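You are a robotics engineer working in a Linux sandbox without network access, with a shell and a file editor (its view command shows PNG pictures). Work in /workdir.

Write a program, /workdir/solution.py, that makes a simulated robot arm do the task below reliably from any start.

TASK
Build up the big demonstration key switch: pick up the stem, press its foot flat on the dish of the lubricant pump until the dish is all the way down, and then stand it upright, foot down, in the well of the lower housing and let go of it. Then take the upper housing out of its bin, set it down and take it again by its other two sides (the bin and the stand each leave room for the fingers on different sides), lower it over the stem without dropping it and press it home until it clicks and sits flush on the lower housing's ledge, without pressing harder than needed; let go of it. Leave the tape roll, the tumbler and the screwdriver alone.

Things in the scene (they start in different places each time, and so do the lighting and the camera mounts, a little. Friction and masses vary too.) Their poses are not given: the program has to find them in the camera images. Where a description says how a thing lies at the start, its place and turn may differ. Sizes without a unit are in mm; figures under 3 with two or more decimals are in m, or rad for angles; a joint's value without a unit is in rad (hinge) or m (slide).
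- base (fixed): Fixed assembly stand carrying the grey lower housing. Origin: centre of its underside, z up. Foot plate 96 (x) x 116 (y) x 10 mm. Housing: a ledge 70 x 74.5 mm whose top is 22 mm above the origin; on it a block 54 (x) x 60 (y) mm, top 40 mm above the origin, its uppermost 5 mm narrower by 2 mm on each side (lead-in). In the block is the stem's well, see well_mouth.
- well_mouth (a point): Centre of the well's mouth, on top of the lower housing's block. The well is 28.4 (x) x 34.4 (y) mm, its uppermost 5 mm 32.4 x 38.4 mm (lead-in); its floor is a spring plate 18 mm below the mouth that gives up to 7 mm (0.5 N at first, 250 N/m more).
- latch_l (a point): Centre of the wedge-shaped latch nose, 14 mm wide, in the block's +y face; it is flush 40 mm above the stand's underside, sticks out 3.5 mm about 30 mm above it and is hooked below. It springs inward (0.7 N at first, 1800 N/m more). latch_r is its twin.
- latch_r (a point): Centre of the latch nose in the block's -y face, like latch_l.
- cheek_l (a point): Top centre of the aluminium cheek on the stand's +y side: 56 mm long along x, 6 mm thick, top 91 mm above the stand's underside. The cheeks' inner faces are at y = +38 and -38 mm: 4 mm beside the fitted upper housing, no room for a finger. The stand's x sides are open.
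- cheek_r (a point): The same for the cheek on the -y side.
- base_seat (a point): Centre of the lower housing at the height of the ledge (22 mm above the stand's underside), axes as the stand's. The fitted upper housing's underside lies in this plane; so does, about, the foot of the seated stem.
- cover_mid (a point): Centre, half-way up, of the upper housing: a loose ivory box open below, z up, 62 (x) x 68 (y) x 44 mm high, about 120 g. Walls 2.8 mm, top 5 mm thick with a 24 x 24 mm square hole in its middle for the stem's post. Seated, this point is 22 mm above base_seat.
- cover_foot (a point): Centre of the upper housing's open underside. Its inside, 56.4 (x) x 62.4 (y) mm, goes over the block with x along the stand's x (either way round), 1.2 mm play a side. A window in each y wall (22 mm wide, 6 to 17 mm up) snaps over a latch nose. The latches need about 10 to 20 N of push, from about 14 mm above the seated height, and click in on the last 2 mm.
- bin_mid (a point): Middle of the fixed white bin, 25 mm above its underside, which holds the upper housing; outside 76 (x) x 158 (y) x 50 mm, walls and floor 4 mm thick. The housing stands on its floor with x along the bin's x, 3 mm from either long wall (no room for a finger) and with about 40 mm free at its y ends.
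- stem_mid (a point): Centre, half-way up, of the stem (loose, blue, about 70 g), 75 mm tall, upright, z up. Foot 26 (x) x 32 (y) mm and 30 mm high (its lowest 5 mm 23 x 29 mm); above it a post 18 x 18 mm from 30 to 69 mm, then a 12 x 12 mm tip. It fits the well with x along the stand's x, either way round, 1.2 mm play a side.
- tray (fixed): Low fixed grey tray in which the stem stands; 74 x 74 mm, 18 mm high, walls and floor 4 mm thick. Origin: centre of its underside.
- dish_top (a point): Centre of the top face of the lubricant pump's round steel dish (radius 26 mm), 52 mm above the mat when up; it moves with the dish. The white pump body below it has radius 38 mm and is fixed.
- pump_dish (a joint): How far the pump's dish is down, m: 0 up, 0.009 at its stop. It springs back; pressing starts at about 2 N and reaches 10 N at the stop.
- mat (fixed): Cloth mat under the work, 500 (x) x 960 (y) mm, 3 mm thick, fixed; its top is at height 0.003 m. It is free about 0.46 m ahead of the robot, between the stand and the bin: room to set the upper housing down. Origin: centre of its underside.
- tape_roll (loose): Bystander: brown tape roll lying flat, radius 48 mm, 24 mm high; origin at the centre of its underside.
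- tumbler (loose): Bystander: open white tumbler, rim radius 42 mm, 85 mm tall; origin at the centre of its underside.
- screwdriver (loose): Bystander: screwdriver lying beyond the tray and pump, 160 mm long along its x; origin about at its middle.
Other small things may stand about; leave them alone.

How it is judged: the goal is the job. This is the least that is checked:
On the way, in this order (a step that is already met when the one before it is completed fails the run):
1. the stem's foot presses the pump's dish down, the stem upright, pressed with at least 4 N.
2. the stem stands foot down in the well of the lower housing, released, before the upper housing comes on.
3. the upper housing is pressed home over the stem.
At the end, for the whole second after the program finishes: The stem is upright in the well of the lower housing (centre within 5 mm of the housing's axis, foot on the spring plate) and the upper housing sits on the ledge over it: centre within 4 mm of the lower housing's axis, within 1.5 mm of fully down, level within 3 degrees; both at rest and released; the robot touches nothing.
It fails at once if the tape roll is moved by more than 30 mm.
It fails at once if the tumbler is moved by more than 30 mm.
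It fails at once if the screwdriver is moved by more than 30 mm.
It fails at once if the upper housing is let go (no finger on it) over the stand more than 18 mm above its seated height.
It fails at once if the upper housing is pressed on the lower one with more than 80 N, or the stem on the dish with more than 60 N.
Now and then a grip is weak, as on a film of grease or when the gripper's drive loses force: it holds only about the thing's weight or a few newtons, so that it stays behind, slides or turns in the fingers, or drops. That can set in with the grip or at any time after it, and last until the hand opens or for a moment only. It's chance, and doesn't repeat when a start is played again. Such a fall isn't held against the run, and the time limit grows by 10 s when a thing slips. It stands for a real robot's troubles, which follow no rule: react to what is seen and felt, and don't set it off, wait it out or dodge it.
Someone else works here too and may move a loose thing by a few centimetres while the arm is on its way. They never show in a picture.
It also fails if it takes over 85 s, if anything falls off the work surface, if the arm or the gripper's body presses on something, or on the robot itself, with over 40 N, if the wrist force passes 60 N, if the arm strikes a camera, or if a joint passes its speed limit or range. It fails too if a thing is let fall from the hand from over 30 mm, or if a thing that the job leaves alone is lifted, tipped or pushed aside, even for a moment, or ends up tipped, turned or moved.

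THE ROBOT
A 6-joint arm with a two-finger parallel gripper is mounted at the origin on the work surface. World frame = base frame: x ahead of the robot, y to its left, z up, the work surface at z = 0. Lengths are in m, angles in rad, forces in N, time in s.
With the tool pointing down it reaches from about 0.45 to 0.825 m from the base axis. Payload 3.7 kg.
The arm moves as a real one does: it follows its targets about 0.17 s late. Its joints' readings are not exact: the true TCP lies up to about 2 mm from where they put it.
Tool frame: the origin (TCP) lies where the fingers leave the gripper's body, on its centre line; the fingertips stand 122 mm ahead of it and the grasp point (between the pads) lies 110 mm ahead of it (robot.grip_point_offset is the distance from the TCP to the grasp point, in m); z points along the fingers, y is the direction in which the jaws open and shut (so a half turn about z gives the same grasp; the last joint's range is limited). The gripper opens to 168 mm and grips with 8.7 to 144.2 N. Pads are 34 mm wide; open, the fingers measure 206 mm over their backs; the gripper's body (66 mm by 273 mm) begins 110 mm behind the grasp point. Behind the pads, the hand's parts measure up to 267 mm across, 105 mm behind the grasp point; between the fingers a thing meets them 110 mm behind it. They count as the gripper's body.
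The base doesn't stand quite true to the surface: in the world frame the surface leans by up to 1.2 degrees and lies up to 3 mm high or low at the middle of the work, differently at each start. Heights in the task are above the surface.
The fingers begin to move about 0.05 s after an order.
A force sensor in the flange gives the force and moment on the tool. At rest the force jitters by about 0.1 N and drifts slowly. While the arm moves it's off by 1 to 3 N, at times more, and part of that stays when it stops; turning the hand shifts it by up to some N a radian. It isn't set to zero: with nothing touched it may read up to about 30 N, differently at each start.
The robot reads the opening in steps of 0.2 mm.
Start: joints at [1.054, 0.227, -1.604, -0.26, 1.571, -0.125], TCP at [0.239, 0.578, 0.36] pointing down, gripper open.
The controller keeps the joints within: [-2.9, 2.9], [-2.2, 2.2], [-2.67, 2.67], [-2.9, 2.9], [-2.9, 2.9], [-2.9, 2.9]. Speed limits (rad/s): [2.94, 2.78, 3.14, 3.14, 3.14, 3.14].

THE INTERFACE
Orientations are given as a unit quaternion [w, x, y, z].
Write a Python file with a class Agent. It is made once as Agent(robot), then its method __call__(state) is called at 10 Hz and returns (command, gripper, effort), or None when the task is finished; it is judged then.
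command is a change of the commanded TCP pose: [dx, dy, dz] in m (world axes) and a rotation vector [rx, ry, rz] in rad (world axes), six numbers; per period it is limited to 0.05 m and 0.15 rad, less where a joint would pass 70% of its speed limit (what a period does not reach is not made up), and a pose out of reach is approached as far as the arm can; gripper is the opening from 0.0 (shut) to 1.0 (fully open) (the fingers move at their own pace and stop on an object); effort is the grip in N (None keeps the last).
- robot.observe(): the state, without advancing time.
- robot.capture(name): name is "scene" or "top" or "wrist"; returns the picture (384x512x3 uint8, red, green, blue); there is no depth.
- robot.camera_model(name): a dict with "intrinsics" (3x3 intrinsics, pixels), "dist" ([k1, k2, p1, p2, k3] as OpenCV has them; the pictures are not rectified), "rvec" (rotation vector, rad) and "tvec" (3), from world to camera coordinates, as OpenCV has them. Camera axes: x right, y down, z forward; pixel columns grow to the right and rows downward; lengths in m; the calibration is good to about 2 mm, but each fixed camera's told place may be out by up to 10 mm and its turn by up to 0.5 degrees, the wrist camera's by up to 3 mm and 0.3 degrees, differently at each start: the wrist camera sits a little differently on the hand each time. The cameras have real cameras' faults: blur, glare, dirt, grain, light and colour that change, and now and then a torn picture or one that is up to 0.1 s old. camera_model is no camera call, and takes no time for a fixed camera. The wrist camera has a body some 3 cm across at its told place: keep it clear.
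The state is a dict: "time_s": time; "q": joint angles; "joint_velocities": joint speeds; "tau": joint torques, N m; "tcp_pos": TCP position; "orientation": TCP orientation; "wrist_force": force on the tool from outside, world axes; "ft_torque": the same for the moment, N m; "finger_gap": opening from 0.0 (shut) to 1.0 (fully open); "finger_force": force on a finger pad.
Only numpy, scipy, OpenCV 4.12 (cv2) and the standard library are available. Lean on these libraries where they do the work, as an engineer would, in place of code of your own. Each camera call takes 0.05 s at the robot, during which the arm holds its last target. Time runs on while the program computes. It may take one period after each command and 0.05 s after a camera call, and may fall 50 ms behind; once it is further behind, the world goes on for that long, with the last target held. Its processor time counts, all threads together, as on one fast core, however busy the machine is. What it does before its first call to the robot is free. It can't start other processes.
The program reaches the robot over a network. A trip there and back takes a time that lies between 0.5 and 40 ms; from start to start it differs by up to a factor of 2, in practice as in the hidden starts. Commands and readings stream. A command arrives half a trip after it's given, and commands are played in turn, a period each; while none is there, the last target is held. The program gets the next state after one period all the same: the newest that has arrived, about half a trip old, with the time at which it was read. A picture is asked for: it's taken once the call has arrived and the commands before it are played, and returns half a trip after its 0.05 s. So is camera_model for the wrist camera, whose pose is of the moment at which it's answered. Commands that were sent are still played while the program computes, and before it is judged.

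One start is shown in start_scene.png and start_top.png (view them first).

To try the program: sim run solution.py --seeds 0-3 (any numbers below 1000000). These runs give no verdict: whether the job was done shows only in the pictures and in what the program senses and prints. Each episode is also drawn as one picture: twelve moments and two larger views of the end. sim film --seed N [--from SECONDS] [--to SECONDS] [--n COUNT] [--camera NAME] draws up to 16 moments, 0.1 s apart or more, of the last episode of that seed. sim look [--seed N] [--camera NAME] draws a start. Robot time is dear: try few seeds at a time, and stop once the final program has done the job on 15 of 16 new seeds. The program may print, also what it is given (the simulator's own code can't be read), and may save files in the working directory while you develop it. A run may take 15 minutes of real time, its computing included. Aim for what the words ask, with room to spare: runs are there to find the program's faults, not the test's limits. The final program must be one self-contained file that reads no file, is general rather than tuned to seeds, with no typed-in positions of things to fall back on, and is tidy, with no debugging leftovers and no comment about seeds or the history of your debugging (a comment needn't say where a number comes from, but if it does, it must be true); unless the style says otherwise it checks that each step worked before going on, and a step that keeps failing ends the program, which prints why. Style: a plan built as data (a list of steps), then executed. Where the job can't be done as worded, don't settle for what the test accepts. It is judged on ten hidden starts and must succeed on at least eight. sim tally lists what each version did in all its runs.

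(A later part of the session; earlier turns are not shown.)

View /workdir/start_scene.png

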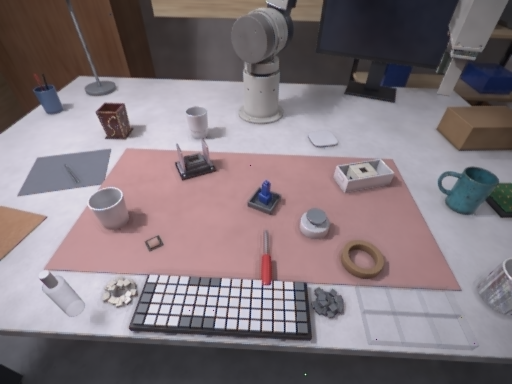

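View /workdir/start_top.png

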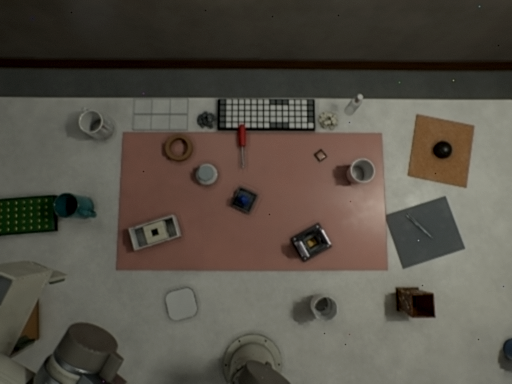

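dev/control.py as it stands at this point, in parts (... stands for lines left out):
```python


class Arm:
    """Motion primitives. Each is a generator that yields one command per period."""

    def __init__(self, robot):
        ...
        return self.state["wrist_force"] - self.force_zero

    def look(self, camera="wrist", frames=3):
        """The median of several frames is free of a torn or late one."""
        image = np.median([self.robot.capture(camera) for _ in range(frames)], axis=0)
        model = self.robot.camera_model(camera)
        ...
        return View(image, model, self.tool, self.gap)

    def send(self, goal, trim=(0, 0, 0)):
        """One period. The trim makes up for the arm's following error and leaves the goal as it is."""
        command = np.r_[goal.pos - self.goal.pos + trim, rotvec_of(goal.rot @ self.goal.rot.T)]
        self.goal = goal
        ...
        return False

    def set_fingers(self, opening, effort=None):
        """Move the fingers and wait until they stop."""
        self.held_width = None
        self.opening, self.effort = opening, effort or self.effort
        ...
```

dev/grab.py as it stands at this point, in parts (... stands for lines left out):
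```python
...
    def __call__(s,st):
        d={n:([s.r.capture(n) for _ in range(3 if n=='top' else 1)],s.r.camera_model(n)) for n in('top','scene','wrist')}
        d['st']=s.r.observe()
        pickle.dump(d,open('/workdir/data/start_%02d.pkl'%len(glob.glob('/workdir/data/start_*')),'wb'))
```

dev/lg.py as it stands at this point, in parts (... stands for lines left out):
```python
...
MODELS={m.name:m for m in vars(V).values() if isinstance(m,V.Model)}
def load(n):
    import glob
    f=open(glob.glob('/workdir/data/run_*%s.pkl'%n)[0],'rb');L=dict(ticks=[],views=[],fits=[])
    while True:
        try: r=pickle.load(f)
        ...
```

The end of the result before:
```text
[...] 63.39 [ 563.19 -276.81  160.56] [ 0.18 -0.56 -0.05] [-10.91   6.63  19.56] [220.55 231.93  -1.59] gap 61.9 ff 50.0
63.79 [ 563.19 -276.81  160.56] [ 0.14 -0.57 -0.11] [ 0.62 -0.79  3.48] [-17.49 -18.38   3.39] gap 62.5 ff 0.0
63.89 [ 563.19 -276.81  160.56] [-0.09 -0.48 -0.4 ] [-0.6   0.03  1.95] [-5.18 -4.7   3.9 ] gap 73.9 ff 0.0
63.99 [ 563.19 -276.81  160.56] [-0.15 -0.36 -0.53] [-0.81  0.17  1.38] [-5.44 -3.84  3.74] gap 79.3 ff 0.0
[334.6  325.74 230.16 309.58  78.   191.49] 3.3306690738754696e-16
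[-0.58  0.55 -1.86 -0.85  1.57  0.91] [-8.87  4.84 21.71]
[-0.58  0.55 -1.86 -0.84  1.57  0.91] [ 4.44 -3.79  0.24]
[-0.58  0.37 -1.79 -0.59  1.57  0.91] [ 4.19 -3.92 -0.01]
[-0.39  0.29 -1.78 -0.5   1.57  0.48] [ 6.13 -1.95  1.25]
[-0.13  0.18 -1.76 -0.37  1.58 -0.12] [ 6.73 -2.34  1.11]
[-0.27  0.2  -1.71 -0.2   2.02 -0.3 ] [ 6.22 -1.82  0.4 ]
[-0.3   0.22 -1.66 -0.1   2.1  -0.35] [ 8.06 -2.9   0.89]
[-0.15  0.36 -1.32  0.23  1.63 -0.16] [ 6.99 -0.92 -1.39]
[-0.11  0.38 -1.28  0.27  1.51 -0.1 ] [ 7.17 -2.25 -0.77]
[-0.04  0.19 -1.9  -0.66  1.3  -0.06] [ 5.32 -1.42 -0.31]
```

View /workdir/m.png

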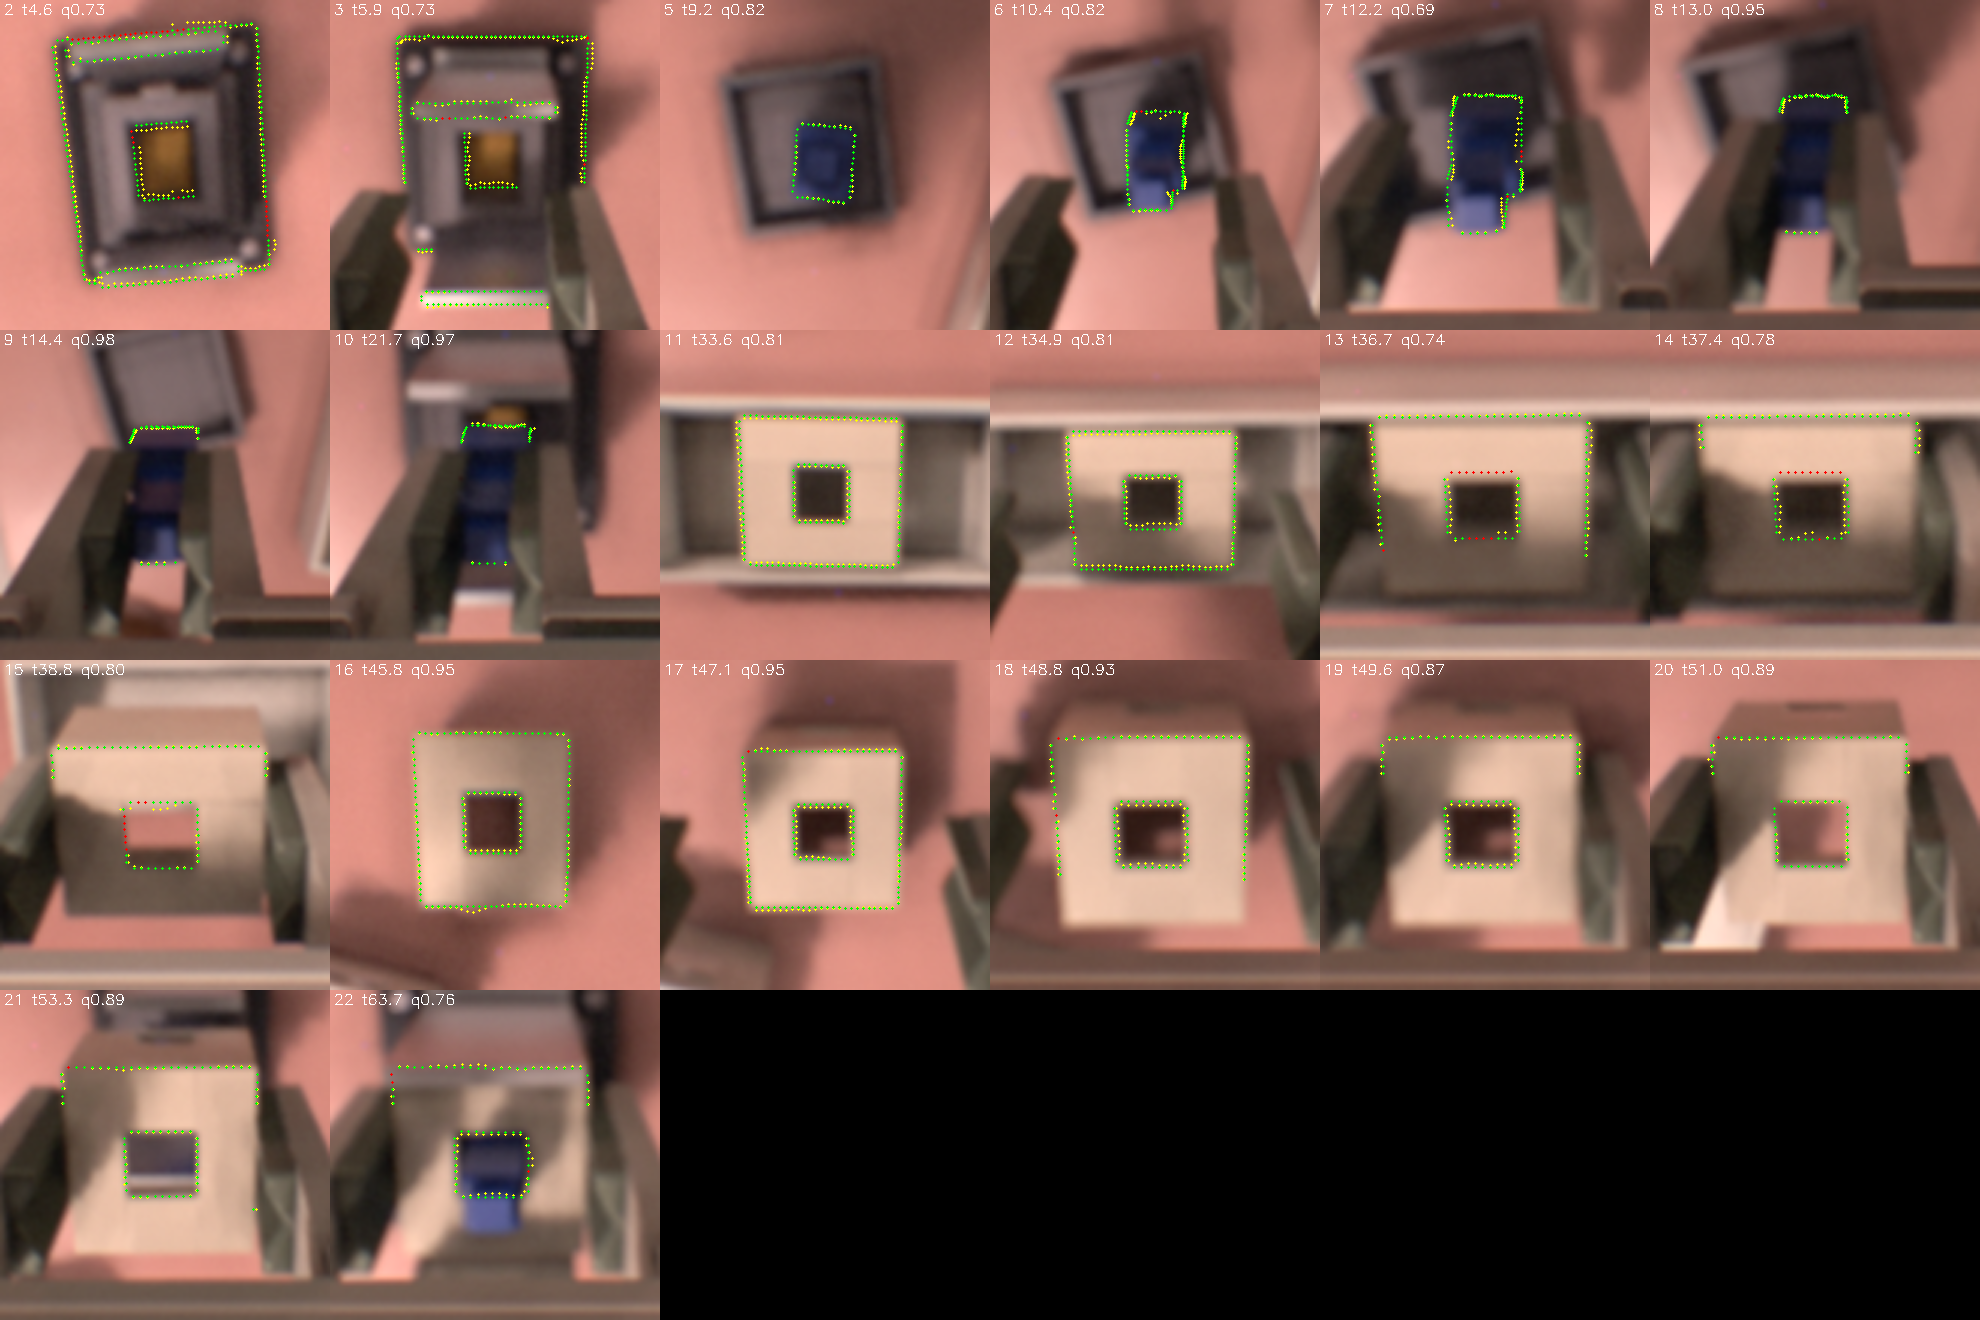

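```bash
cd /workdir; python3 -c "
import sys;sys.path.insert(0,'dev')
from lg import *
L=load('1676')
T=[t for t in L['ticks'] if 23<t[0]['time_s']<28.2]
F=np.array([t[0]['wrist_force'] for t in T]);M=np.array([t[0]['ft_torque'] for t in T]);F-=F.mean(0);M-=M.mean(0)
print(np.linalg.lstsq(M[:,[0]],F[:,1],rcond=None)[0]**-1*1e3,np.linalg.lstsq(M[:,[1]],F[:,0],rcond=None)[0]**-1*1e3,F.std(0))
L=load('97968')
print(L['ticks'][0][0]['finger_force'])
for t in L['ticks']:
  if 12<t[0]['time_s']<14 or 30<t[0]['time_s']<31: print(t[0]['time_s'],t[0]['finger_gap']*168,t[0]['finger_force'],t[3][1])
"
python3 - <<'E'
s=open('dev/vision.py').read()
s=s.replace("from dataclasses import dataclass, field\n","from dataclasses import dataclass, field, replace\n")
s=s.replace("from itertools import product\n","from itertools import product\nfrom typing import Callable\n")
s=s.replace('''MAT_TOP = 3 * MM
FINGERTIP = 122 * MM
FULL_GAP = 168 * MM
''','''MAT_TOP = 3 * MM
''')
s=s.replace('''def loop(vertices, channel, sign):
    """Edges of a level, anticlockwise polygon given in mm."""
    vertices = np.array(vertices) * MM
    return Edges(*sample(zip(vertices, np.roll(vertices, -1, 0))), channel, sign=sign)


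def rectangle(sx, sy, z, channel, sign, y=0.0):
    return loop([(i * sx / 2, y + j * sy / 2, z) for i, j in ((1, 1), (-1, 1), (-1, -1), (1, -1))],
                channel, sign)
''','''def rectangle(sx, sy, z, channel, sign, y=0.0):
    """Edges of a level rectangle given in mm."""
    vertices = MM * np.array([(i * sx / 2, y + j * sy / 2, z)
                              for i, j in ((1, 1), (-1, 1), (-1, -1), (1, -1))])
    return Edges(*sample(zip(vertices, np.roll(vertices, -1, 0))), channel, sign=sign)
''')
s=s.replace("@dataclass\nclass Model:","@dataclass(eq=False)\nclass Model:")
s=s.replace('''              [rectangle(24, 24, 44, "light", -1), rectangle(62, 68, 44, "colour", 0)])
''','''              [rectangle(24, 24, 44, "light", -1), rectangle(62, 68, 44, "colour", 0)])
# Off the mat the hole may look bright, and the lower edges show.
HELD_COVER = replace(COVER, edges=[rectangle(24, 24, 44, "colour", 0), COVER.edges[1],
                                   rectangle(62, 68, 0, "colour", 0)])
''')
s=s.replace('''        found[model.name] = best_place(TABLE, MAT_TOP, np.where(on_mat, scores, -1), yaw)
        on_mat &= np.linalg.norm(xy - found[model.name][0].pos[:2], axis=2) > model.radius + 15 * MM
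''','''        found[model] = pose, _ = best_place(TABLE, MAT_TOP, np.where(on_mat, scores, -1), yaw)
        on_mat &= np.linalg.norm(xy - pose.pos[:2], axis=2) > model.radius + 15 * MM
''')
s=s.replace('''    def add(self, pos):
        self.rows.append(np.r_[self.terms(pos), pos[2]] / (1.3 * MM))
''','''    def add_height(self, pos):
        self.rows.append(np.r_[self.terms(pos), pos[2]] / (1.3 * MM))

    def add_normal(self, normal):
        self.rows += [np.r_[0, 1, 0, -normal[0]] / 0.008, np.r_[0, 0, 1, -normal[1]] / 0.008]
''')
s=s.replace('''def wrap(angle''','''def bearing(pos):
    return np.arctan2(pos[1], pos[0])


def apart(a, b):
    """Distance as seen from above."""
    return np.linalg.norm(np.asarray(a)[..., :2] - np.asarray(b)[..., :2], axis=-1)


def wrap(angle''')
s=s.replace('''    xy = TABLE.points(MAT_TOP)[..., :2]
''','').replace("np.linalg.norm(xy - pose.pos[:2], axis=2)","apart(TABLE.points(0), pose.pos)")
s=s.replace('''        return np.arctan2(self.rot[1, 0], self.rot[0, 0])
''','''        return bearing(self.rot[:, 0])

    @property
    def tilt(self):
        return np.arccos(np.clip(self.rot[2, 2], -1, 1))
''')
s=s.replace('''

# ---------------------------------------------------------------- survey''','''

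def best_fit(model, guesses, views, sigma):
    return max((fit(model, guess, views, sigma) for guess in guesses), key=lambda result: result[1])


def blue_patch(view, near, z):
    """World points, at height z, of the bluest patch within 25 cm of a place; None if there is none."""
    grid = Grid(near[:2], (0.25, 0.25), 2 * MM)
    points = grid.points(z)
    blue = ratio_channel(grid.colours(view, z), "blue")
    blue = np.where(view.sees(points.reshape(-1, 3)).reshape(blue.shape), blue - np.median(blue), 0)
    smooth = cv2.GaussianBlur(blue, (0, 0), 2.5)
    peak = np.unravel_index(smooth.argmax(), smooth.shape)
    if smooth[peak] < 0.15:
        return None
    labels, _ = ndimage.label(cv2.GaussianBlur(blue, (0, 0), 0.8) > 0.5 * smooth[peak])
    return points[labels == labels[peak]]


# ---------------------------------------------------------------- survey''')
open('dev/vision.py','w').write(s)
E
cat > dev/control.py <<'E'


# ---------------------------------------------------------------- the arm

PERIOD = 0.1
FINGERTIP = 122 * MM                    # ahead of the TCP
FINGER_THICKNESS = 19 * MM
FULL_GAP = 168 * MM
FORCE_SENSOR = 157 * MM                 # behind the TCP, from the moments that sideways pushes give
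NEAREST_REACH = 0.42                    # of the TCP to the base axis, at looking height
DOWN = np.diag([1.0, -1.0, -1.0])       # tool frame of a hand pointing down, at yaw 0


class StepFailed(Exception):
    pass


def round_the_base(a, b, share):
    """The point part of the way from a to b, on a curve round the robot's base."""
    r, angle, z = sum(w * np.array([np.hypot(*p[:2]), bearing(p), p[2]])
                      for w, p in ((1 - share, a), (share, b)))
    return np.array([r * np.cos(angle), r * np.sin(angle), z])


class Arm:
    """Motion primitives. Each is a generator that yields one command per period."""

    def __init__(self, robot):
        self.robot = robot
        self.grasp_point = robot.grip_point_offset * UP
        self.state = robot.observe()
        self.tare()
        self.update(self.state)
        self.goal, self.stride = self.tool, np.zeros(3)
        self.opening, self.effort = FULL_GAP, 30.0
        self.held_width = None          # while it is set, every period checks the grip
        self.weak_periods = 0

    def tare(self):
        self.zero = self.state
        self.force = self.peak_force = self.peak_moment = np.zeros(3)

    def update(self, state):
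        self.state = state
        self.tool = Pose(Rotation.from_quat(state["orientation"], scalar_first=True).as_matrix(),
                         np.array(state["tcp_pos"]))
        self.gap = state["finger_gap"] * FULL_GAP
        self.force = state["wrist_force"] - self.zero["wrist_force"]
        if self.force[2] > self.peak_force[2]:
            self.peak_force, self.peak_moment = self.force, state["ft_torque"] - self.zero["ft_torque"]

    def contact_offset(self, z):
        """Where, from the tool's axis, the strongest push since the tare acted, given its height."""
        lever = self.tool.pos[2] + FORCE_SENSOR - z
        (fx, fy, fz), (mx, my, _) = self.peak_force, self.peak_moment
        return np.array([-lever * fx - my, mx - lever * fy, 0]) / max(fz, 1.0)

    def look(self, camera="wrist", frames=3):
        """The median of several frames is free of a torn or late one."""
        image = np.median([self.robot.capture(camera) for _ in range(frames)], axis=0)
        model = self.robot.camera_model(camera)
        self.update(self.robot.observe())
        return View(image, model, self.tool, self.gap)

    def send(self, goal, trim=(0, 0, 0)):
        """One period. The trim makes up for the arm's following error and leaves the goal as it is."""
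        self.stride = goal.pos - self.goal.pos
        command = np.r_[self.stride + trim, rotvec_of(goal.rot @ self.goal.rot.T)]
        self.goal = goal
        yield command, self.opening / FULL_GAP, self.effort
        if self.held_width is not None:
            weak = self.state["finger_force"] < 0.5 * self.effort
            self.weak_periods = self.weak_periods + 1 if weak else 0
            if abs(self.gap - self.held_width) > 3 * MM:
                raise StepFailed("the part has slipped from the fingers")
            if self.weak_periods >= 2:
                raise StepFailed("the grip has gone weak")

    def wait(self, periods):
        for _ in range(periods):
            yield from self.send(self.goal)

    def brake(self):
        """End an interrupted move without a jerk."""
        while np.linalg.norm(self.stride[:2]) > 8 * MM:
            yield from self.send(self.goal.shifted(self.stride * (0.5, 0.5, 0)))

    def move(self, target, speed=0.3):
        """Smooth move of the grasp point at a mean speed. The last joint turns within its range."""
        start = self.goal
        a, b = start.apply(self.grasp_point), target.apply(self.grasp_point)
        wrist_turn = wrap(target.yaw - bearing(b)) - wrap(start.yaw - bearing(a))
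        spin = wrist_turn + bearing(b) - bearing(a)
        lean = rotvec_of(start.rot.T @ turn(-spin * UP) @ target.rot)
        length = 2 * np.linalg.norm(round_the_base(a, b, 0.5) - a)
        duration = max(length / speed, np.sqrt(length / 0.35), abs(wrist_turn) / 1.3,
                       np.hypot(spin / 0.95, np.linalg.norm(lean) / 0.55))
        n = int(np.ceil(duration / PERIOD - 0.01))
        for i in range(1, n + 1):
            share = 3 * (i / n) ** 2 - 2 * (i / n) ** 3
            rot = turn(share * spin * UP) @ start.rot @ turn(share * lean)
            yield from self.send(Pose(rot, round_the_base(a, b, share) - rot @ self.grasp_point))

    def settle(self, exact=False):
        """Wait for the arm to stand still, and tare. If exact, take out what it misses of its goal."""
        yield from self.wait(3)
        for _ in range(8):
            if abs(self.state["joint_velocities"]).max() < 0.015:
                break
            yield from self.wait(1)
        error = self.goal.pos - self.tool.pos
        if np.linalg.norm(error) > 6 * MM or self.turned_from_goal() > 0.03:
            self.goal = self.tool
            raise StepFailed("the arm does not reach its goal")
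        if exact:
            yield from self.send(self.goal, error * (1, 1, 0))
        self.tare()

    def turned_from_goal(self):
        return np.linalg.norm(rotvec_of(self.goal.rot @ self.tool.rot.T))

    def advance(self, end, speed, limit, jump=np.inf):
        """Go straight to the height of the tool pose `end`, giving way to sideways force.

        Returns True, having stopped, if the upward or downward force passes the limit or
        rises by `jump` within two periods.
        """
        axis = self.goal.rot[:, 2] if abs(self.goal.rot[2, 2]) > 0.99 else UP
        axis = axis / axis[2]
        history = [self.force[2]] * 2
        while abs(left := end.pos[2] - self.goal.pos[2]) > 1e-6:
            push = self.force * (1, 1, 0)
            give = 0.025 * MM * (push - np.clip(push, -2, 2))
            error = self.goal.pos - self.tool.pos
            step = axis * np.clip(left, -speed * PERIOD, speed * PERIOD)
            yield from self.send(self.goal.shifted(step + give), 0.2 * (error - axis * error[2]))
            if (abs(self.force[2]) > limit or self.force[2] - history[-2] > jump
                    or np.linalg.norm(self.force) > limit + 15):
                return True
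            history.append(self.force[2])
        return False

    def back_off(self, height):
        """Go at once to a height above where the arm really is."""
        yield from self.send(self.goal.shifted(UP * (self.tool.pos[2] + height - self.goal.pos[2])))

    def set_fingers(self, opening, effort=None):
        """Move the fingers and wait until they stop."""
        self.held_width, self.weak_periods = None, 0
        self.opening, self.effort = opening, effort or self.effort
        yield from self.wait(1)
        for _ in range(30):
            before = self.gap
            yield from self.wait(1)
            if abs(self.gap - before) < 0.3 * MM or abs(self.gap - opening) < MM:
                break


# ---------------------------------------------------------------- the job

@dataclass(frozen=True)
class Grip:
    part: Model
    across: str         # the part's axis along which the jaws shut
    width: float
    tips: float         # height of the fingertips on the part
    margin: float       # room on either side when open
    effort: float


STEM_GRIP = Grip(STEM, "x", 18 * MM, 37 * MM, 15 * MM, 45.0)
BIN_GRIP = Grip(COVER, "y", 68 * MM, 16 * MM, 12 * MM, 45.0)
STAND_GRIP = Grip(COVER, "x", 62 * MM, 16 * MM, 12 * MM, 50.0)

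FLOOR = 4 * MM              # of tray and bin
DISH_UP, DISH_TRAVEL = 52 * MM, 9 * MM
SEAT, BLOCK_STEP, BLOCK_TOP = 22 * MM, 35 * MM, 40 * MM
LOOK_HEIGHT = 112 * MM      # of the fingertips, for pictures from above
GOOD_FIT = 0.4


def require(condition, complaint):
    if not condition:
        raise StepFailed(complaint)


class Job:
    """What is known of the scene, and the steps that the plan is made of.

    Things are always measured with the hand turned as it will be when it works on them, so that
    the error of the wrist camera's mount cancels between the held part and the place it goes to.
    """

    def __init__(self, arm):
        self.arm = arm
        self.surface = Surface()
        self.at = {}                # model -> pose
        self.from_above = None      # the last view of a part from above
        self.held = None            # the Grip in use
        self.in_hand = None         # pose of the held part in the tool frame
        self.taken_from = None
        self.jaw_bias = []          # where the wrist camera has seen the middle of the jaws
        self.lubricated = False

    # ---- where things are

    def x_turn(self):
        """The hand's yaw on a thing that it takes across x: the camera looks outward at the stand."""
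        return np.copysign(np.pi / 2, self.at[STAND].pos[1])

    def hand_turn(self, grip):
        return self.x_turn() if grip.across == "x" else 0.0

    def handy(self, pose, hand_turn):
        """Of the two like poses half a turn apart, the one that suits the last joint."""
        best = bearing(pose.pos) - hand_turn / 3
        return pose if abs(wrap(pose.yaw - best)) <= np.pi / 2 else pose.nudged(rotvec=np.pi * UP)

    def within(self, model, pos, half_x, half_y):
        x, y, _ = self.at[model].inv().apply(pos)
        return abs(x) < half_x * MM and abs(y) < half_y * MM

    def over_stand(self, pos):
        return self.within(STAND, pos, 35, 37)

    def cover_in_bin(self):
        return self.within(BIN, self.at[COVER].pos, 38, 79)

    def supports(self, part, pos):
        """Heights above the mat at which a part may stand at that place, the highest first."""
        if self.over_stand(pos):
            return [BLOCK_TOP, SEAT] if part is STEM else [STAND.height, 52 * MM, BLOCK_STEP, SEAT]
        if self.within(PUMP, pos, 24, 24):
            return [DISH_UP]
        return [FLOOR if self.within(TRAY, pos, 33, 33) or self.within(BIN, pos, 38, 79) else 0.0]

    def height_on_stand(self, pose):
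        return self.at[STAND].inv().apply(pose.pos)[2]

    def on_stand(self, height, offset=(0, 0, 0)):
        """Pose of a part on the stand's axis, its foot at the given height."""
        stand = self.at[STAND]
        seat = Pose(self.surface.pose(stand.pos, stand.yaw).rot, stand.apply(BLOCK_STEP * UP) + offset)
        return seat.nudged((height - BLOCK_STEP) * UP)

    def on_dish(self, height=0.0):
        return self.surface.pose(self.at[PUMP].pos, 0.0, DISH_UP + height)

    def free_place(self, near, radius):
        """The place on the mat, within easy reach and with room for the fingers, nearest to a point."""
        points = TABLE.points(0)
        room = self.room.copy()
        for model, pose in self.standing_things():
            room = np.minimum(room, apart(points, pose.pos) - model.radius)
        reach = apart(points, np.zeros(3))
        cost = apart(points, near) + 10 * np.maximum(radius - room, 0)
        cost[(reach < 0.47) | (reach > 0.75)] = np.inf
        cell = np.unravel_index(cost.argmin(), cost.shape)
        require(room[cell] > 0.7 * radius, "there is no free place on the mat")
        return points[cell]

    def standing_things(self):
        return [(model, pose) for model, pose in self.at.items()
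                if self.held is None or model is not self.held.part]

    # ---- moving about

    def hand_at(self, pose, hand_turn, tips):
        """Tool pose on the axis of a thing, with the fingertips at a height on it."""
        return pose @ Pose(turn(hand_turn * UP) @ DOWN, (tips + FINGERTIP) * UP)

    def hand_for(self, pose):
        """Tool pose that brings the held part to a pose."""
        return pose @ self.in_hand.inv()

    def held_pose(self):
        return self.arm.tool @ self.in_hand

    def travel(self, target):
        """Rise until hand and part clear all that is near the way, go across, and come down."""
        arm = self.arm
        way = np.array([round_the_base(arm.goal.apply(arm.grasp_point), target.apply(arm.grasp_point), s)
                        for s in np.linspace(0, 1, 20)])
        tops = [pose.pos[2] + model.height for model, pose in self.standing_things()
                if apart(way, pose.pos).min() < model.radius + 65 * MM]
        clear = max(tops + [40 * MM]) + 12 * MM
        lowest = [FINGERTIP * UP]
        if self.held:
            lowest += list(self.in_hand.apply(corners(self.held.part.boxes)))
        for pose in (arm.goal, target):
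            yield from arm.move(pose.shifted(UP * max(clear - pose.apply(lowest)[:, 2].min(), 0)))
        yield from arm.move(target, 0.15)

    def look_down_on(self, pos, yaw, back=1.0):
        """A view with the camera (back = 1) or the fingers (back = 0) straight above a place."""
        tallest = max(pose.pos[2] + model.height for model, pose in self.standing_things()
                      if model is STAND or apart(pose.pos, pos) < 0.2)
        hand = self.hand_at(upright(pos * (1, 1, 0), 0), yaw, max(LOOK_HEIGHT, tallest + 14 * MM))
        hand = hand.nudged(-back * self.camera_offset * (1, 1, 0))
        outward = hand.pos * (1, 1, 0)
        yield from self.travel(hand.shifted(outward * max(NEAREST_REACH / np.linalg.norm(outward) - 1, 0)))
        yield from self.arm.settle()
        return self.arm.look()

    def match(self, model, view, pose, reach, yaws, cell=2 * MM):
        """Best place of the model's plan view near a pose, and its score."""
        grid = Grid(pose.pos[:2], (reach + model.radius + 10 * MM,) * 2, cell)
        floor = pose.pos[2]
        scores, yaw = plan_view_scores(model, view, grid, floor, pose.yaw + np.radians(yaws))
        return best_place(grid, floor, np.where(apart(grid.points(0), pose.pos) < reach, scores, -1), yaw)

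    # ---- steps: measuring the fixed things

    def survey(self):
        yield from self.arm.wait(1)
        top, scene, wrist = self.arm.look("top"), self.arm.look("scene", 1), self.arm.look(frames=1)
        self.camera_offset = wrist.tool.inv().apply(wrist.eye)
        for model, (pose, score) in survey_things(top, scene).items():
            require(score > 0.35 or model is TUMBLER, f"the {model.name} is not to be seen")
            self.at[model] = pose
        self.room = clutter_distance(top)
        self.at[STEM] = upright(self.at[TRAY].pos + FLOOR * UP, 0.0)
        self.at[COVER] = self.at[BIN].shifted(FLOOR * UP)
        self.arm.opening = STEM_GRIP.width + 2 * STEM_GRIP.margin

    def measure_stand(self):
        pose = self.handy(self.at[STAND], self.x_turn())
        views = [(yield from self.look_down_on(pose.pos, pose.yaw + self.x_turn()))]
        pose, _ = self.match(STAND, views[0], pose, 0.03, np.arange(-16, 17, 4))
        pose, _ = fit(STAND, pose, views, (10, 10, 3, 0.5, 0.5, 10))
        views.append((yield from self.look_down_on(pose.pos, pose.yaw + self.x_turn(), back=0.15)))
        pose, quality = fit(STAND, self.surface.pose(pose.pos, pose.yaw), views, (10, 10, 4, 0.6, 0.6, 10))
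        require(quality > GOOD_FIT, "the stand does not look as it should")
        self.at[STAND] = pose
        self.surface.add_height(pose.pos)
        self.surface.add_normal(pose.rot[:, 2])

    def measure_pump(self):
        pose = self.surface.pose(self.at[PUMP].pos, 0.0)
        view = yield from self.look_down_on(pose.pos, self.x_turn())
        pose, score = self.match(PUMP, view, pose, 0.03, [0], cell=MM)
        require(score > 0.6, "the pump does not look as it should")
        self.at[PUMP] = pose

    # ---- steps: finding and taking a part

    def find(self, grip):
        """Look at a part from above, and again until the hand is turned as it will take it."""
        part, hand_turn = grip.part, self.hand_turn(grip)
        self.arm.opening = grip.width + 2 * grip.margin
        for _ in range(4):
            before = self.at[part]
            if before.tilt > 0.5:
                before = upright(before.pos, 0.0)
            before = self.handy(before, hand_turn)
            view = yield from self.look_down_on(before.pos, before.yaw + hand_turn)
            pose, quality = (self.spot_stem if part is STEM else self.spot_cover)(view, before)
            self.at[part] = pose = self.handy(pose, hand_turn)
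            self.from_above = view
            lined_up = pose.tilt > 0.5 or abs(wrap(pose.yaw - before.yaw)) < np.radians(8)
            if lined_up and apart(pose.pos, before.pos) < 0.04:
                break
        require(quality > GOOD_FIT, f"the {part.name} is not found")

    def standing_guesses(self, part, view, pose):
        """The pose moved along the line of sight onto each support that there may be."""
        pixel = view.project(pose.apply(part.level * UP))
        bases = [self.surface.pose(pose.pos, pose.yaw, lift) for lift in self.supports(part, pose.pos)]
        return [Pose(base.rot, view.at_height(pixel, base.pos[2] + part.level) - part.level * UP)
                for base in bases]

    def spot_stem(self, view, near):
        patch = blue_patch(view, near.pos, 30 * MM)
        require(patch is not None, "the stem is not to be seen")
        middle = patch.mean(0)
        axis = np.linalg.svd(patch - middle, full_matrices=False)[2][0]
        pose, _ = self.match(STEM, view, upright(middle - STEM.level * UP, 0), 0.012, np.arange(-90, 90, 10))
        result = best_fit(STEM, self.standing_guesses(STEM, view, pose), [view], (8, 8, 1, 0.3, 0.3, 10))
        if np.ptp(patch @ axis) > 52 * MM:
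            lying = best_fit(STEM, self.lying_guesses(view, middle, axis), [view], (4, 4, 5, 6, 6, 3))
            result = max(result, lying, key=lambda candidate: candidate[1])
        return result

    def lying_guesses(self, view, middle, axis):
        """A fallen stem on either side of its foot, flat or propped up, pointing either way."""
        floor = self.surface.pose(middle, 0, self.supports(STEM, middle)[0]).pos[2]
        guesses = []
        for heading, (roll, half), rise in product((0, np.pi), ((0, 13), (np.pi / 2, 16)), (0, 0.3)):
            rot = turn((bearing(axis) + heading) * UP) @ turn((0, np.pi / 2 - rise, 0)) @ turn(roll * UP)
            centre = view.at_height(view.project(middle), floor + half * MM + 32 * MM * np.sin(rise))
            guesses.append(Pose(rot, centre).nudged(-32 * MM * UP))
        return guesses

    def spot_cover(self, view, near):
        """Search close by and, failing that, all round."""
        for reach, yaws, cell in ((0.06, np.arange(-20, 21, 5), 2 * MM), (0.2, np.arange(-90, 90, 10), 3 * MM)):
            pose, score = self.match(COVER, view, near, reach, yaws, cell)
            guesses = [guess.nudged(rotvec=angle * UP) for guess in self.standing_guesses(COVER, view, pose)
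                       for angle in (0, np.pi / 2)]
            pose, quality = best_fit(COVER, guesses, [view], (8, 8, 2, 0.4, 0.4, 10))
            if score > 0.45 and quality > 0.6:
                break
        if self.within(BIN, pose.pos, 38, 79):
            self.at[BIN], _ = self.match(BIN, view, self.at[BIN], 0.02, [-4, 0, 4])
        return pose, quality

    def take(self, grip):
        """Check the part from just above it, close the fingers on it, lift it and check the grip."""
        arm, part, hand_turn = self.arm, grip.part, self.hand_turn(grip)
        pose = self.at[part]
        require(pose.tilt < 0.5, f"the {part.name} has fallen over")
        margin = grip.margin
        if grip is BIN_GRIP:
            room = 41 * MM - abs(self.at[BIN].inv().apply(pose.pos)[1])
            margin = np.clip((room - FINGER_THICKNESS) / 2, 3 * MM, margin)
        arm.opening = grip.width + 2 * margin

        def hand(tips):
            level = Pose(self.surface.pose(pose.pos, pose.yaw).rot, pose.pos)
            return self.hand_at(level, hand_turn, tips).nudged((0, -self.jaw_middle(), 0))

        yield from self.travel(hand(part.height + 12 * MM))
        yield from arm.settle()
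        view = arm.look()
        guesses = self.standing_guesses(part, self.from_above, pose)
        pose, quality = best_fit(part, guesses, [self.from_above, view], (5, 5, 3, 0.4, 0.4, 10))
        now, recent = fit(part, pose, [view], (5, 5, 0.1, 0.1, 0.1, 5))
        require(min(quality, recent) > GOOD_FIT and apart(now.pos, pose.pos) < 2.5 * MM,
                f"the {part.name} is not where it was seen")
        self.at[part] = self.taken_from = pose
        if not self.over_stand(pose.pos):
            self.surface.add_height(pose.pos - self.supports(part, pose.pos)[0] * UP)

        yield from arm.move(hand(part.height + 6 * MM))
        for tips, speed in ((part.height - 10 * MM, 0.022), (grip.tips, 0.06)):
            if (yield from arm.advance(hand(tips), speed, 8)):
                yield from arm.back_off(10 * MM)
                raise StepFailed(f"a finger has met something beside the {part.name}")
        yield from arm.settle()
        self.in_hand = arm.tool.inv() @ pose
        yield from self.close_on(grip)

    def close_on(self, grip):
        arm = self.arm
        yield from arm.set_fingers(0.0, grip.effort)
        self.held = grip
        require(abs(arm.gap - grip.width) < 2 * MM, f"the fingers have not closed on the {grip.part.name}")
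        arm.held_width = arm.gap
        yield from arm.wait(1)

    def jaw_middle(self):
        return np.mean(self.jaw_bias[-2:]) if self.jaw_bias else 0.0

    def see_in_hand(self, guesses, sigma):
        """Pose of the held part in the tool frame, as the wrist camera sees it."""
        view = self.arm.look(frames=2)
        model = HELD_COVER if self.held.part is COVER else STEM
        pose, quality = best_fit(model, [view.tool @ guess for guess in guesses], [view], sigma)
        return view.tool.inv() @ pose, quality

    def check_grip(self):
        """The part must lie in the hand as it was taken. It shows where the middle of the jaws is."""
        yield from self.arm.settle()
        for _ in range(2):
            seen, quality = self.see_in_hand([self.in_hand], (3, 3, 0.3, 0.3, 0.3, 1))
            if quality > GOOD_FIT and abs(seen.pos[0] - self.in_hand.pos[0]) < 3 * MM:
                self.jaw_bias.append(seen.pos[1])
                self.in_hand.pos[1] = self.jaw_middle()
                return
        raise StepFailed(f"the {self.held.part.name} has shifted in the fingers")

    def lift(self, height):
        """Lift gently at first, in case the part catches on something."""
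        arm = self.arm
        start = arm.goal
        if (yield from arm.advance(start.shifted(8 * MM * UP), 0.03, 20)):
            yield from arm.move(start)
            raise StepFailed(f"the {self.held.part.name} is stuck")
        yield from arm.move(start.nudged(-height * UP), 0.15)
        yield from self.check_grip()

    # ---- steps: putting a part down

    def let_go(self):
        self.at[self.held.part] = self.held_pose()
        self.held = None
        yield from self.arm.set_fingers(self.arm.gap + 16 * MM)

    def set_down(self, place, doubt=6 * MM):
        """Lower the held part until it is felt to stand; its height is known to within `doubt`."""
        arm = self.arm
        yield from self.travel(self.hand_for(place).shifted((doubt + 2 * MM) * UP))
        yield from arm.settle()
        touched = yield from arm.advance(self.hand_for(place).shifted(-7 * MM * UP), 0.008, 4)
        yield from arm.back_off(0.4 * MM)
        yield from arm.wait(1)
        yield from self.let_go()
        return touched

    def make_safe(self):
        """After a failed step: stop, and put down what is still in the hand."""
        arm = self.arm
        arm.held_width = None
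        yield from arm.brake()
        yield from arm.wait(3)
        if self.held is None:
            return
        part = self.held.part
        if arm.gap < 8 * MM:
            self.at[part] = self.surface.pose(self.held_pose().pos, self.taken_from.yaw)
            self.held = None
            return
        if apart(self.held_pose().pos, self.taken_from.pos) < 8 * MM and (
                self.held_pose().pos[2] < self.taken_from.pos[2] + 5 * MM):
            yield from self.let_go()
            return
        guesses = [self.in_hand.shifted(slide * MM * UP) for slide in (0, -12, -6, 6, 12, 20, 28)]
        seen, quality = self.see_in_hand(guesses, (2, 2, 3, 4, 4, 1))
        slide = seen.pos[2] - self.in_hand.pos[2]
        doubt = 6 * MM + (max(slide, 0) if quality > 0.6 else 25 * MM)
        here = self.held_pose()
        if self.over_stand(here.pos) and self.height_on_stand(here) - slide < BLOCK_STEP + 3 * MM:
            yield from self.let_go()
            return
        places = [self.surface.pose(self.free_place(here.pos, part.radius + 25 * MM), here.yaw)]
        if not self.over_stand(self.taken_from.pos) and self.taken_from.tilt < 0.5:
            places.append(self.taken_from)
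        yield from self.set_down(min(places, key=lambda place: apart(place.pos, here.pos)), doubt)

    def insert(self, stages, deep_enough, toward_contact):
        """Lower the held part along the stand's axis; where it is blocked, shift it and try again.

        stages: (height to reach, speed, force limit, sudden rise of force that means a block).
        The wrist's moment tells on which side the part is caught.
        """
        arm = self.arm
        step = 1.2 * MM
        pattern = sorted((step * np.array([i, j, 0]) for i, j in product(range(-2, 3), repeat=2)),
                         key=np.linalg.norm)
        tried = [np.zeros(3)]
        while len(tried) <= 8:
            for height, *guard in stages:
                end = self.hand_for(self.on_stand(height))
                if end.pos[2] < arm.goal.pos[2] and (yield from arm.advance(end, *guard)):
                    break
            else:
                return
            height = self.height_on_stand(self.held_pose())
            if height < deep_enough:
                yield from arm.back_off(0.5 * MM)
                return
            yield from arm.back_off(3 * MM)
            yield from arm.wait(2)
            side = arm.contact_offset(self.held_pose().pos[2])
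            sign = 1 if toward_contact and height < STAND.height - 10 * MM else -1
            offset = tried[-1] + sign * step * side / np.linalg.norm(side)
            tried.append(next(o for o in [offset] + pattern if apart(tried, o).min() > step / 2))
            yield from arm.move(self.hand_for(self.on_stand(height + 3 * MM, tried[-1])))
            yield from arm.settle(exact=True)
        raise StepFailed(f"the {self.held.part.name} does not go in")

    # ---- steps: the stem

    def stem_lies(self):
        return self.at[STEM].tilt > 0.5

    def stem_in_well(self):
        x, y, z = self.at[STAND].inv().apply(self.at[STEM].pos)
        return self.held is None and np.hypot(x, y) < 5 * MM and z < SEAT + 6 * MM and self.at[STEM].tilt < 0.12

    def take_stem(self):
        yield from self.take(STEM_GRIP)
        yield from self.lift(DISH_UP + 14 * MM)

    def press_dish(self):
        """Feel the dish give on its spring, and press on until its stop is felt."""
        arm = self.arm
        yield from self.travel(self.hand_for(self.on_dish(8 * MM)))
        yield from arm.settle()
        lowest = self.hand_for(self.on_dish(-DISH_TRAVEL - 8 * MM))
        touched = yield from arm.advance(lowest, 0.012, 4)
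        first = arm.tool.pos[2]
        yield from arm.back_off(-MM)
        stopped = touched and (yield from arm.advance(lowest, 0.004, 14))
        yield from arm.back_off(0)
        yield from arm.wait(2)
        pressed = first - arm.tool.pos[2]
        yield from arm.move(self.hand_for(self.on_dish(12 * MM)), 0.1)
        require(stopped and pressed > 2 * MM, "the dish has not been felt to go down to its stop")
        yield from self.check_grip()
        self.lubricated = True

    def seat_stem(self):
        arm = self.arm
        yield from self.travel(self.hand_for(self.on_stand(STAND.height + 14 * MM)))
        yield from self.check_grip()
        yield from arm.move(self.hand_for(self.on_stand(BLOCK_TOP + 7 * MM)), 0.1)
        yield from arm.settle(exact=True)
        yield from self.insert([(BLOCK_TOP + 2 * MM, 0.014, 5), (SEAT - 2 * MM, 0.008, 5.5)],
                               SEAT + 2 * MM, toward_contact=False)
        yield from arm.wait(2)
        yield from self.let_go()

    def check_stem(self):
        yield from self.arm.move(self.hand_at(self.on_stand(SEAT), self.x_turn(), STEM.height + 14 * MM), 0.12)
        yield from self.arm.settle()
        guesses = [self.on_stand(height) for height in (SEAT, SEAT + 10 * MM, BLOCK_TOP)]
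        self.at[STEM], quality = best_fit(STEM, guesses, [self.arm.look()], (0.7, 0.7, 4, 0.5, 0.5, 3))
        require(quality > GOOD_FIT and self.stem_in_well(), "the stem does not stand in the well")

    # ---- steps: the upper housing

    def take_cover_from_bin(self):
        yield from self.take(BIN_GRIP)
        yield from self.lift(BIN.height + 10 * MM)

    def set_cover_down(self):
        between = round_the_base(self.at[STAND].pos, self.at[BIN].pos, 0.5)
        place = self.free_place(0.46 * between / np.linalg.norm(between), 80 * MM)
        require((yield from self.set_down(self.surface.pose(place, 0.0))),
                "the upper housing has not been felt to touch the mat")

    def take_cover_for_stand(self):
        yield from self.take(STAND_GRIP)

    def lower_cover(self):
        arm = self.arm
        height = self.height_on_stand(self.held_pose())
        if not self.over_stand(self.held_pose().pos) or height > BLOCK_TOP + 5 * MM:
            yield from self.lift(40 * MM)
            yield from self.travel(self.hand_for(self.on_stand(SEAT + STEM.height + 12 * MM)))
            yield from self.check_grip()
            yield from arm.move(self.hand_for(self.on_stand(STAND.height + 6 * MM)))
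        elif height > BLOCK_STEP - 4 * MM:
            yield from arm.move(self.hand_for(self.on_stand(height + 4 * MM)), 0.02)
            yield from arm.settle(exact=True)
        yield from self.insert([(STAND.height - 6 * MM, 0.014, 6), (64 * MM, 0.05, 8), (42 * MM, 0.014, 6),
                                (SEAT + 5 * MM, 0.006, 26, 6.5)], SEAT + 7 * MM, toward_contact=True)

    def press_home(self):
        """Press on past the click until the ledge adds a few newtons to the latches' friction."""
        arm = self.arm
        limit = np.clip(arm.force[2] + 6, 13, 28)
        stopped = yield from arm.advance(self.hand_for(self.on_stand(SEAT - 6 * MM)), 0.003, limit)
        height = self.height_on_stand(self.held_pose())
        yield from arm.back_off(0.3 * MM)
        yield from arm.wait(2)
        require(stopped and height < SEAT + 4 * MM, "the upper housing has not been felt to reach the ledge")
        yield from self.let_go()

    def check_switch(self):
        yield from self.arm.move(self.hand_at(self.on_stand(SEAT), self.x_turn(), STEM.height + 14 * MM), 0.12)
        yield from self.arm.settle()
        guesses = [self.on_stand(height) for height in (SEAT, SEAT + 7 * MM, BLOCK_STEP)]
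        self.at[COVER], quality = best_fit(COVER, guesses, [self.arm.look()], (0.7, 0.7, 4, 0.4, 0.4, 2))
        require(quality > 0.3 and self.height_on_stand(self.at[COVER]) < SEAT + 4 * MM,
                "the upper housing does not sit on the ledge")


# ---------------------------------------------------------------- the plan

@dataclass(frozen=True)
class Step:
    name: str
    action: Callable                        # of the Job; a generator of commands
    retry_from: str = None                  # where to go on after a failure; the step itself if None
    needed: Callable = lambda job: True


def stem_unseated(job):
    return not (job.lubricated and job.stem_in_well())


PLAN = [
    Step("survey the table", Job.survey),
    Step("measure the stand", Job.measure_stand),
    Step("measure the pump", Job.measure_pump),
    Step("find the stem", lambda job: job.find(STEM_GRIP)),
    Step("take the stem", Job.take_stem, "find the stem", stem_unseated),
    Step("press the dish", Job.press_dish, "find the stem", lambda job: not job.lubricated),
    Step("stand the stem in the well", Job.seat_stem, "find the stem", stem_unseated),
    Step("check the stem", Job.check_stem, "find the stem"),
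    Step("find the upper housing in the bin", lambda job: job.find(BIN_GRIP), None, Job.cover_in_bin),
    Step("take it out of the bin", Job.take_cover_from_bin, "find the upper housing in the bin",
         Job.cover_in_bin),
    Step("set it down", Job.set_cover_down, "find the upper housing in the bin",
         lambda job: job.held is BIN_GRIP),
    Step("find it again", lambda job: job.find(STAND_GRIP)),
    Step("take it by its other sides", Job.take_cover_for_stand, "find the upper housing in the bin"),
    Step("lower it over the stem", Job.lower_cover, "find the upper housing in the bin"),
    Step("press it home", Job.press_home, "find it again"),
    Step("check the switch", Job.check_switch, "find it again"),
]
MAX_FAILURES = 4        # of any one step


def execute(plan, job):
    names = [step.name for step in plan]
    failures = dict.fromkeys(names, 0)
    index = 0
    while index < len(plan):
        step = plan[index]
        try:
            if step.needed(job):
                yield from step.action(job)
            index += 1
        except StepFailed as failure:
            print(f"{job.arm.state['time_s']:.1f} s, {step.name}: {failure}")
            failures[step.name] += 1
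            try:
                yield from job.make_safe()
            except StepFailed as trouble:
                print(f"Giving up: the part cannot be put down, as {trouble}")
                return
            if failures[step.name] >= MAX_FAILURES:
                print(f"Giving up: '{step.name}' has failed {MAX_FAILURES} times")
                return
            index = names.index(step.retry_from or step.name)
    print(f"{job.arm.state['time_s']:.1f} s: the switch is assembled")


class Agent:
    def __init__(self, robot):
        self.arm = Arm(robot)
        self.commands = execute(PLAN, Job(self.arm))

    def __call__(self, state):
        self.arm.update(state)
        return next(self.commands, None)
E
cat >> dev/logger.py <<'E'
def _wrap(step):
    def act(job):
        _w('steps',(job.arm.state['time_s'],step.name));_T.append('%s %.1f'%(step.name[:9],job.arm.state['time_s']))
        yield from step.action(job)
        if step.name=='check the switch': print(' | '.join(_T));print('bias',np.round(np.array(job.jaw_bias)*1e3,1),'final z %.1f'%(job.height_on_stand(job.at[COVER])*1e3))
    return replace(step,action=act)
_T=[];PLAN[:]=[_wrap(s) for s in PLAN]
_co=Arm.contact_offset
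def _c(self,z):
    o=_co(self,z);print('  blocked t=%.1f'%self.state['time_s'],np.round(o*1e3),np.round(self.peak_force));return o
Arm.contact_offset=_c
E
sed -i 's/L=dict(ticks=\[\],views=\[\],fits=\[\])/L=dict(ticks=[],views=[],fits=[],steps=[])/' dev/lg.py
cat > dev/mk.sh <<'E'
cd /workdir; cat dev/vision.py dev/control.py > solution.py; cat solution.py dev/logger.py > dev/logged.py
E
sh dev/mk.sh
cat > dev/t3.py <<'E'
from lg import *
import glob
ims=[]
for f in sorted(glob.glob('data/start_*')):
    d=pickle.load(open(f,'rb'))
    top,scene=[V.View(np.median(d[n][0],0),d[n][1]) for n in('top','scene')]
    j=V.Job(None);j.at={k:v[0] for k,v in V.survey_things(top,scene).items()};j.room=V.clutter_distance(top)
    b=V.round_the_base(j.at[V.STAND].pos,j.at[V.BIN].pos,.5);p=j.free_place(.46*b/np.linalg.norm(b),.08)
    im=V.TABLE.colours(top,.003).astype('u1')[...,::-1].copy();im[j.room==0]=(255,0,0)
    c=(p[:2]-V.TABLE.points(0)[0,0,:2])/.004;cv2.circle(im,(int(c[1]),int(c[0])),20,(0,255,0));ims.append(im)
sheet(ims,5,'m2.png')
E
python3 dev/t3.py
```

View /workdir/m2.png

```text
[316.94] [-306.41] [1.86 1.63 0.92]
0.0
12.3417 49.4021187953815 0.0 0.0
12.4417 38.01647422925842 0.0 0.0
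12.5417 22.964266158790622 0.0 0.0
12.6417 17.753886442090227 49.82173562049866 0.0
12.7417 17.753886442090227 49.82142984867096 0.0
13.1333 17.753886442090227 49.820517897605896 0.0
13.2333 17.753886442090227 49.81842041015625 0.0
13.3333 17.753886442090227 49.819470047950745 0.0
13.4333 17.753886442090227 49.819175004959106 0.0
13.5333 17.753886442090227 49.81969892978668 0.0
13.6333 17.753886442090227 49.81867074966431 0.0
13.7333 17.753886442090227 49.819360971450806 0.0
13.8333 17.753886442090227 49.818785190582275 0.0
13.9333 17.753886442090227 49.81896758079529 0.0
30.0333 17.753886442090227 49.99756872653961 0.0
30.1333 17.753886442090227 49.99763488769531 0.0
30.2333 17.753886442090227 49.995986223220825 0.23809523809523808
30.3333 18.332817521723605 0.0 0.23809523809523808
30.4333 29.718462087846685 0.0 0.23809523809523808
30.5333 38.5954053088918 0.0 0.23809523809523808
30.6333 39.753267468158555 0.0 0.23809523809523808
30.7333 39.94624449470301 0.0 0.23809523809523808
30.8333 39.94624449470301 0.0 0.23809523809523808
30.9333 39.94624449470301 0.0 0.23809523809523808
```

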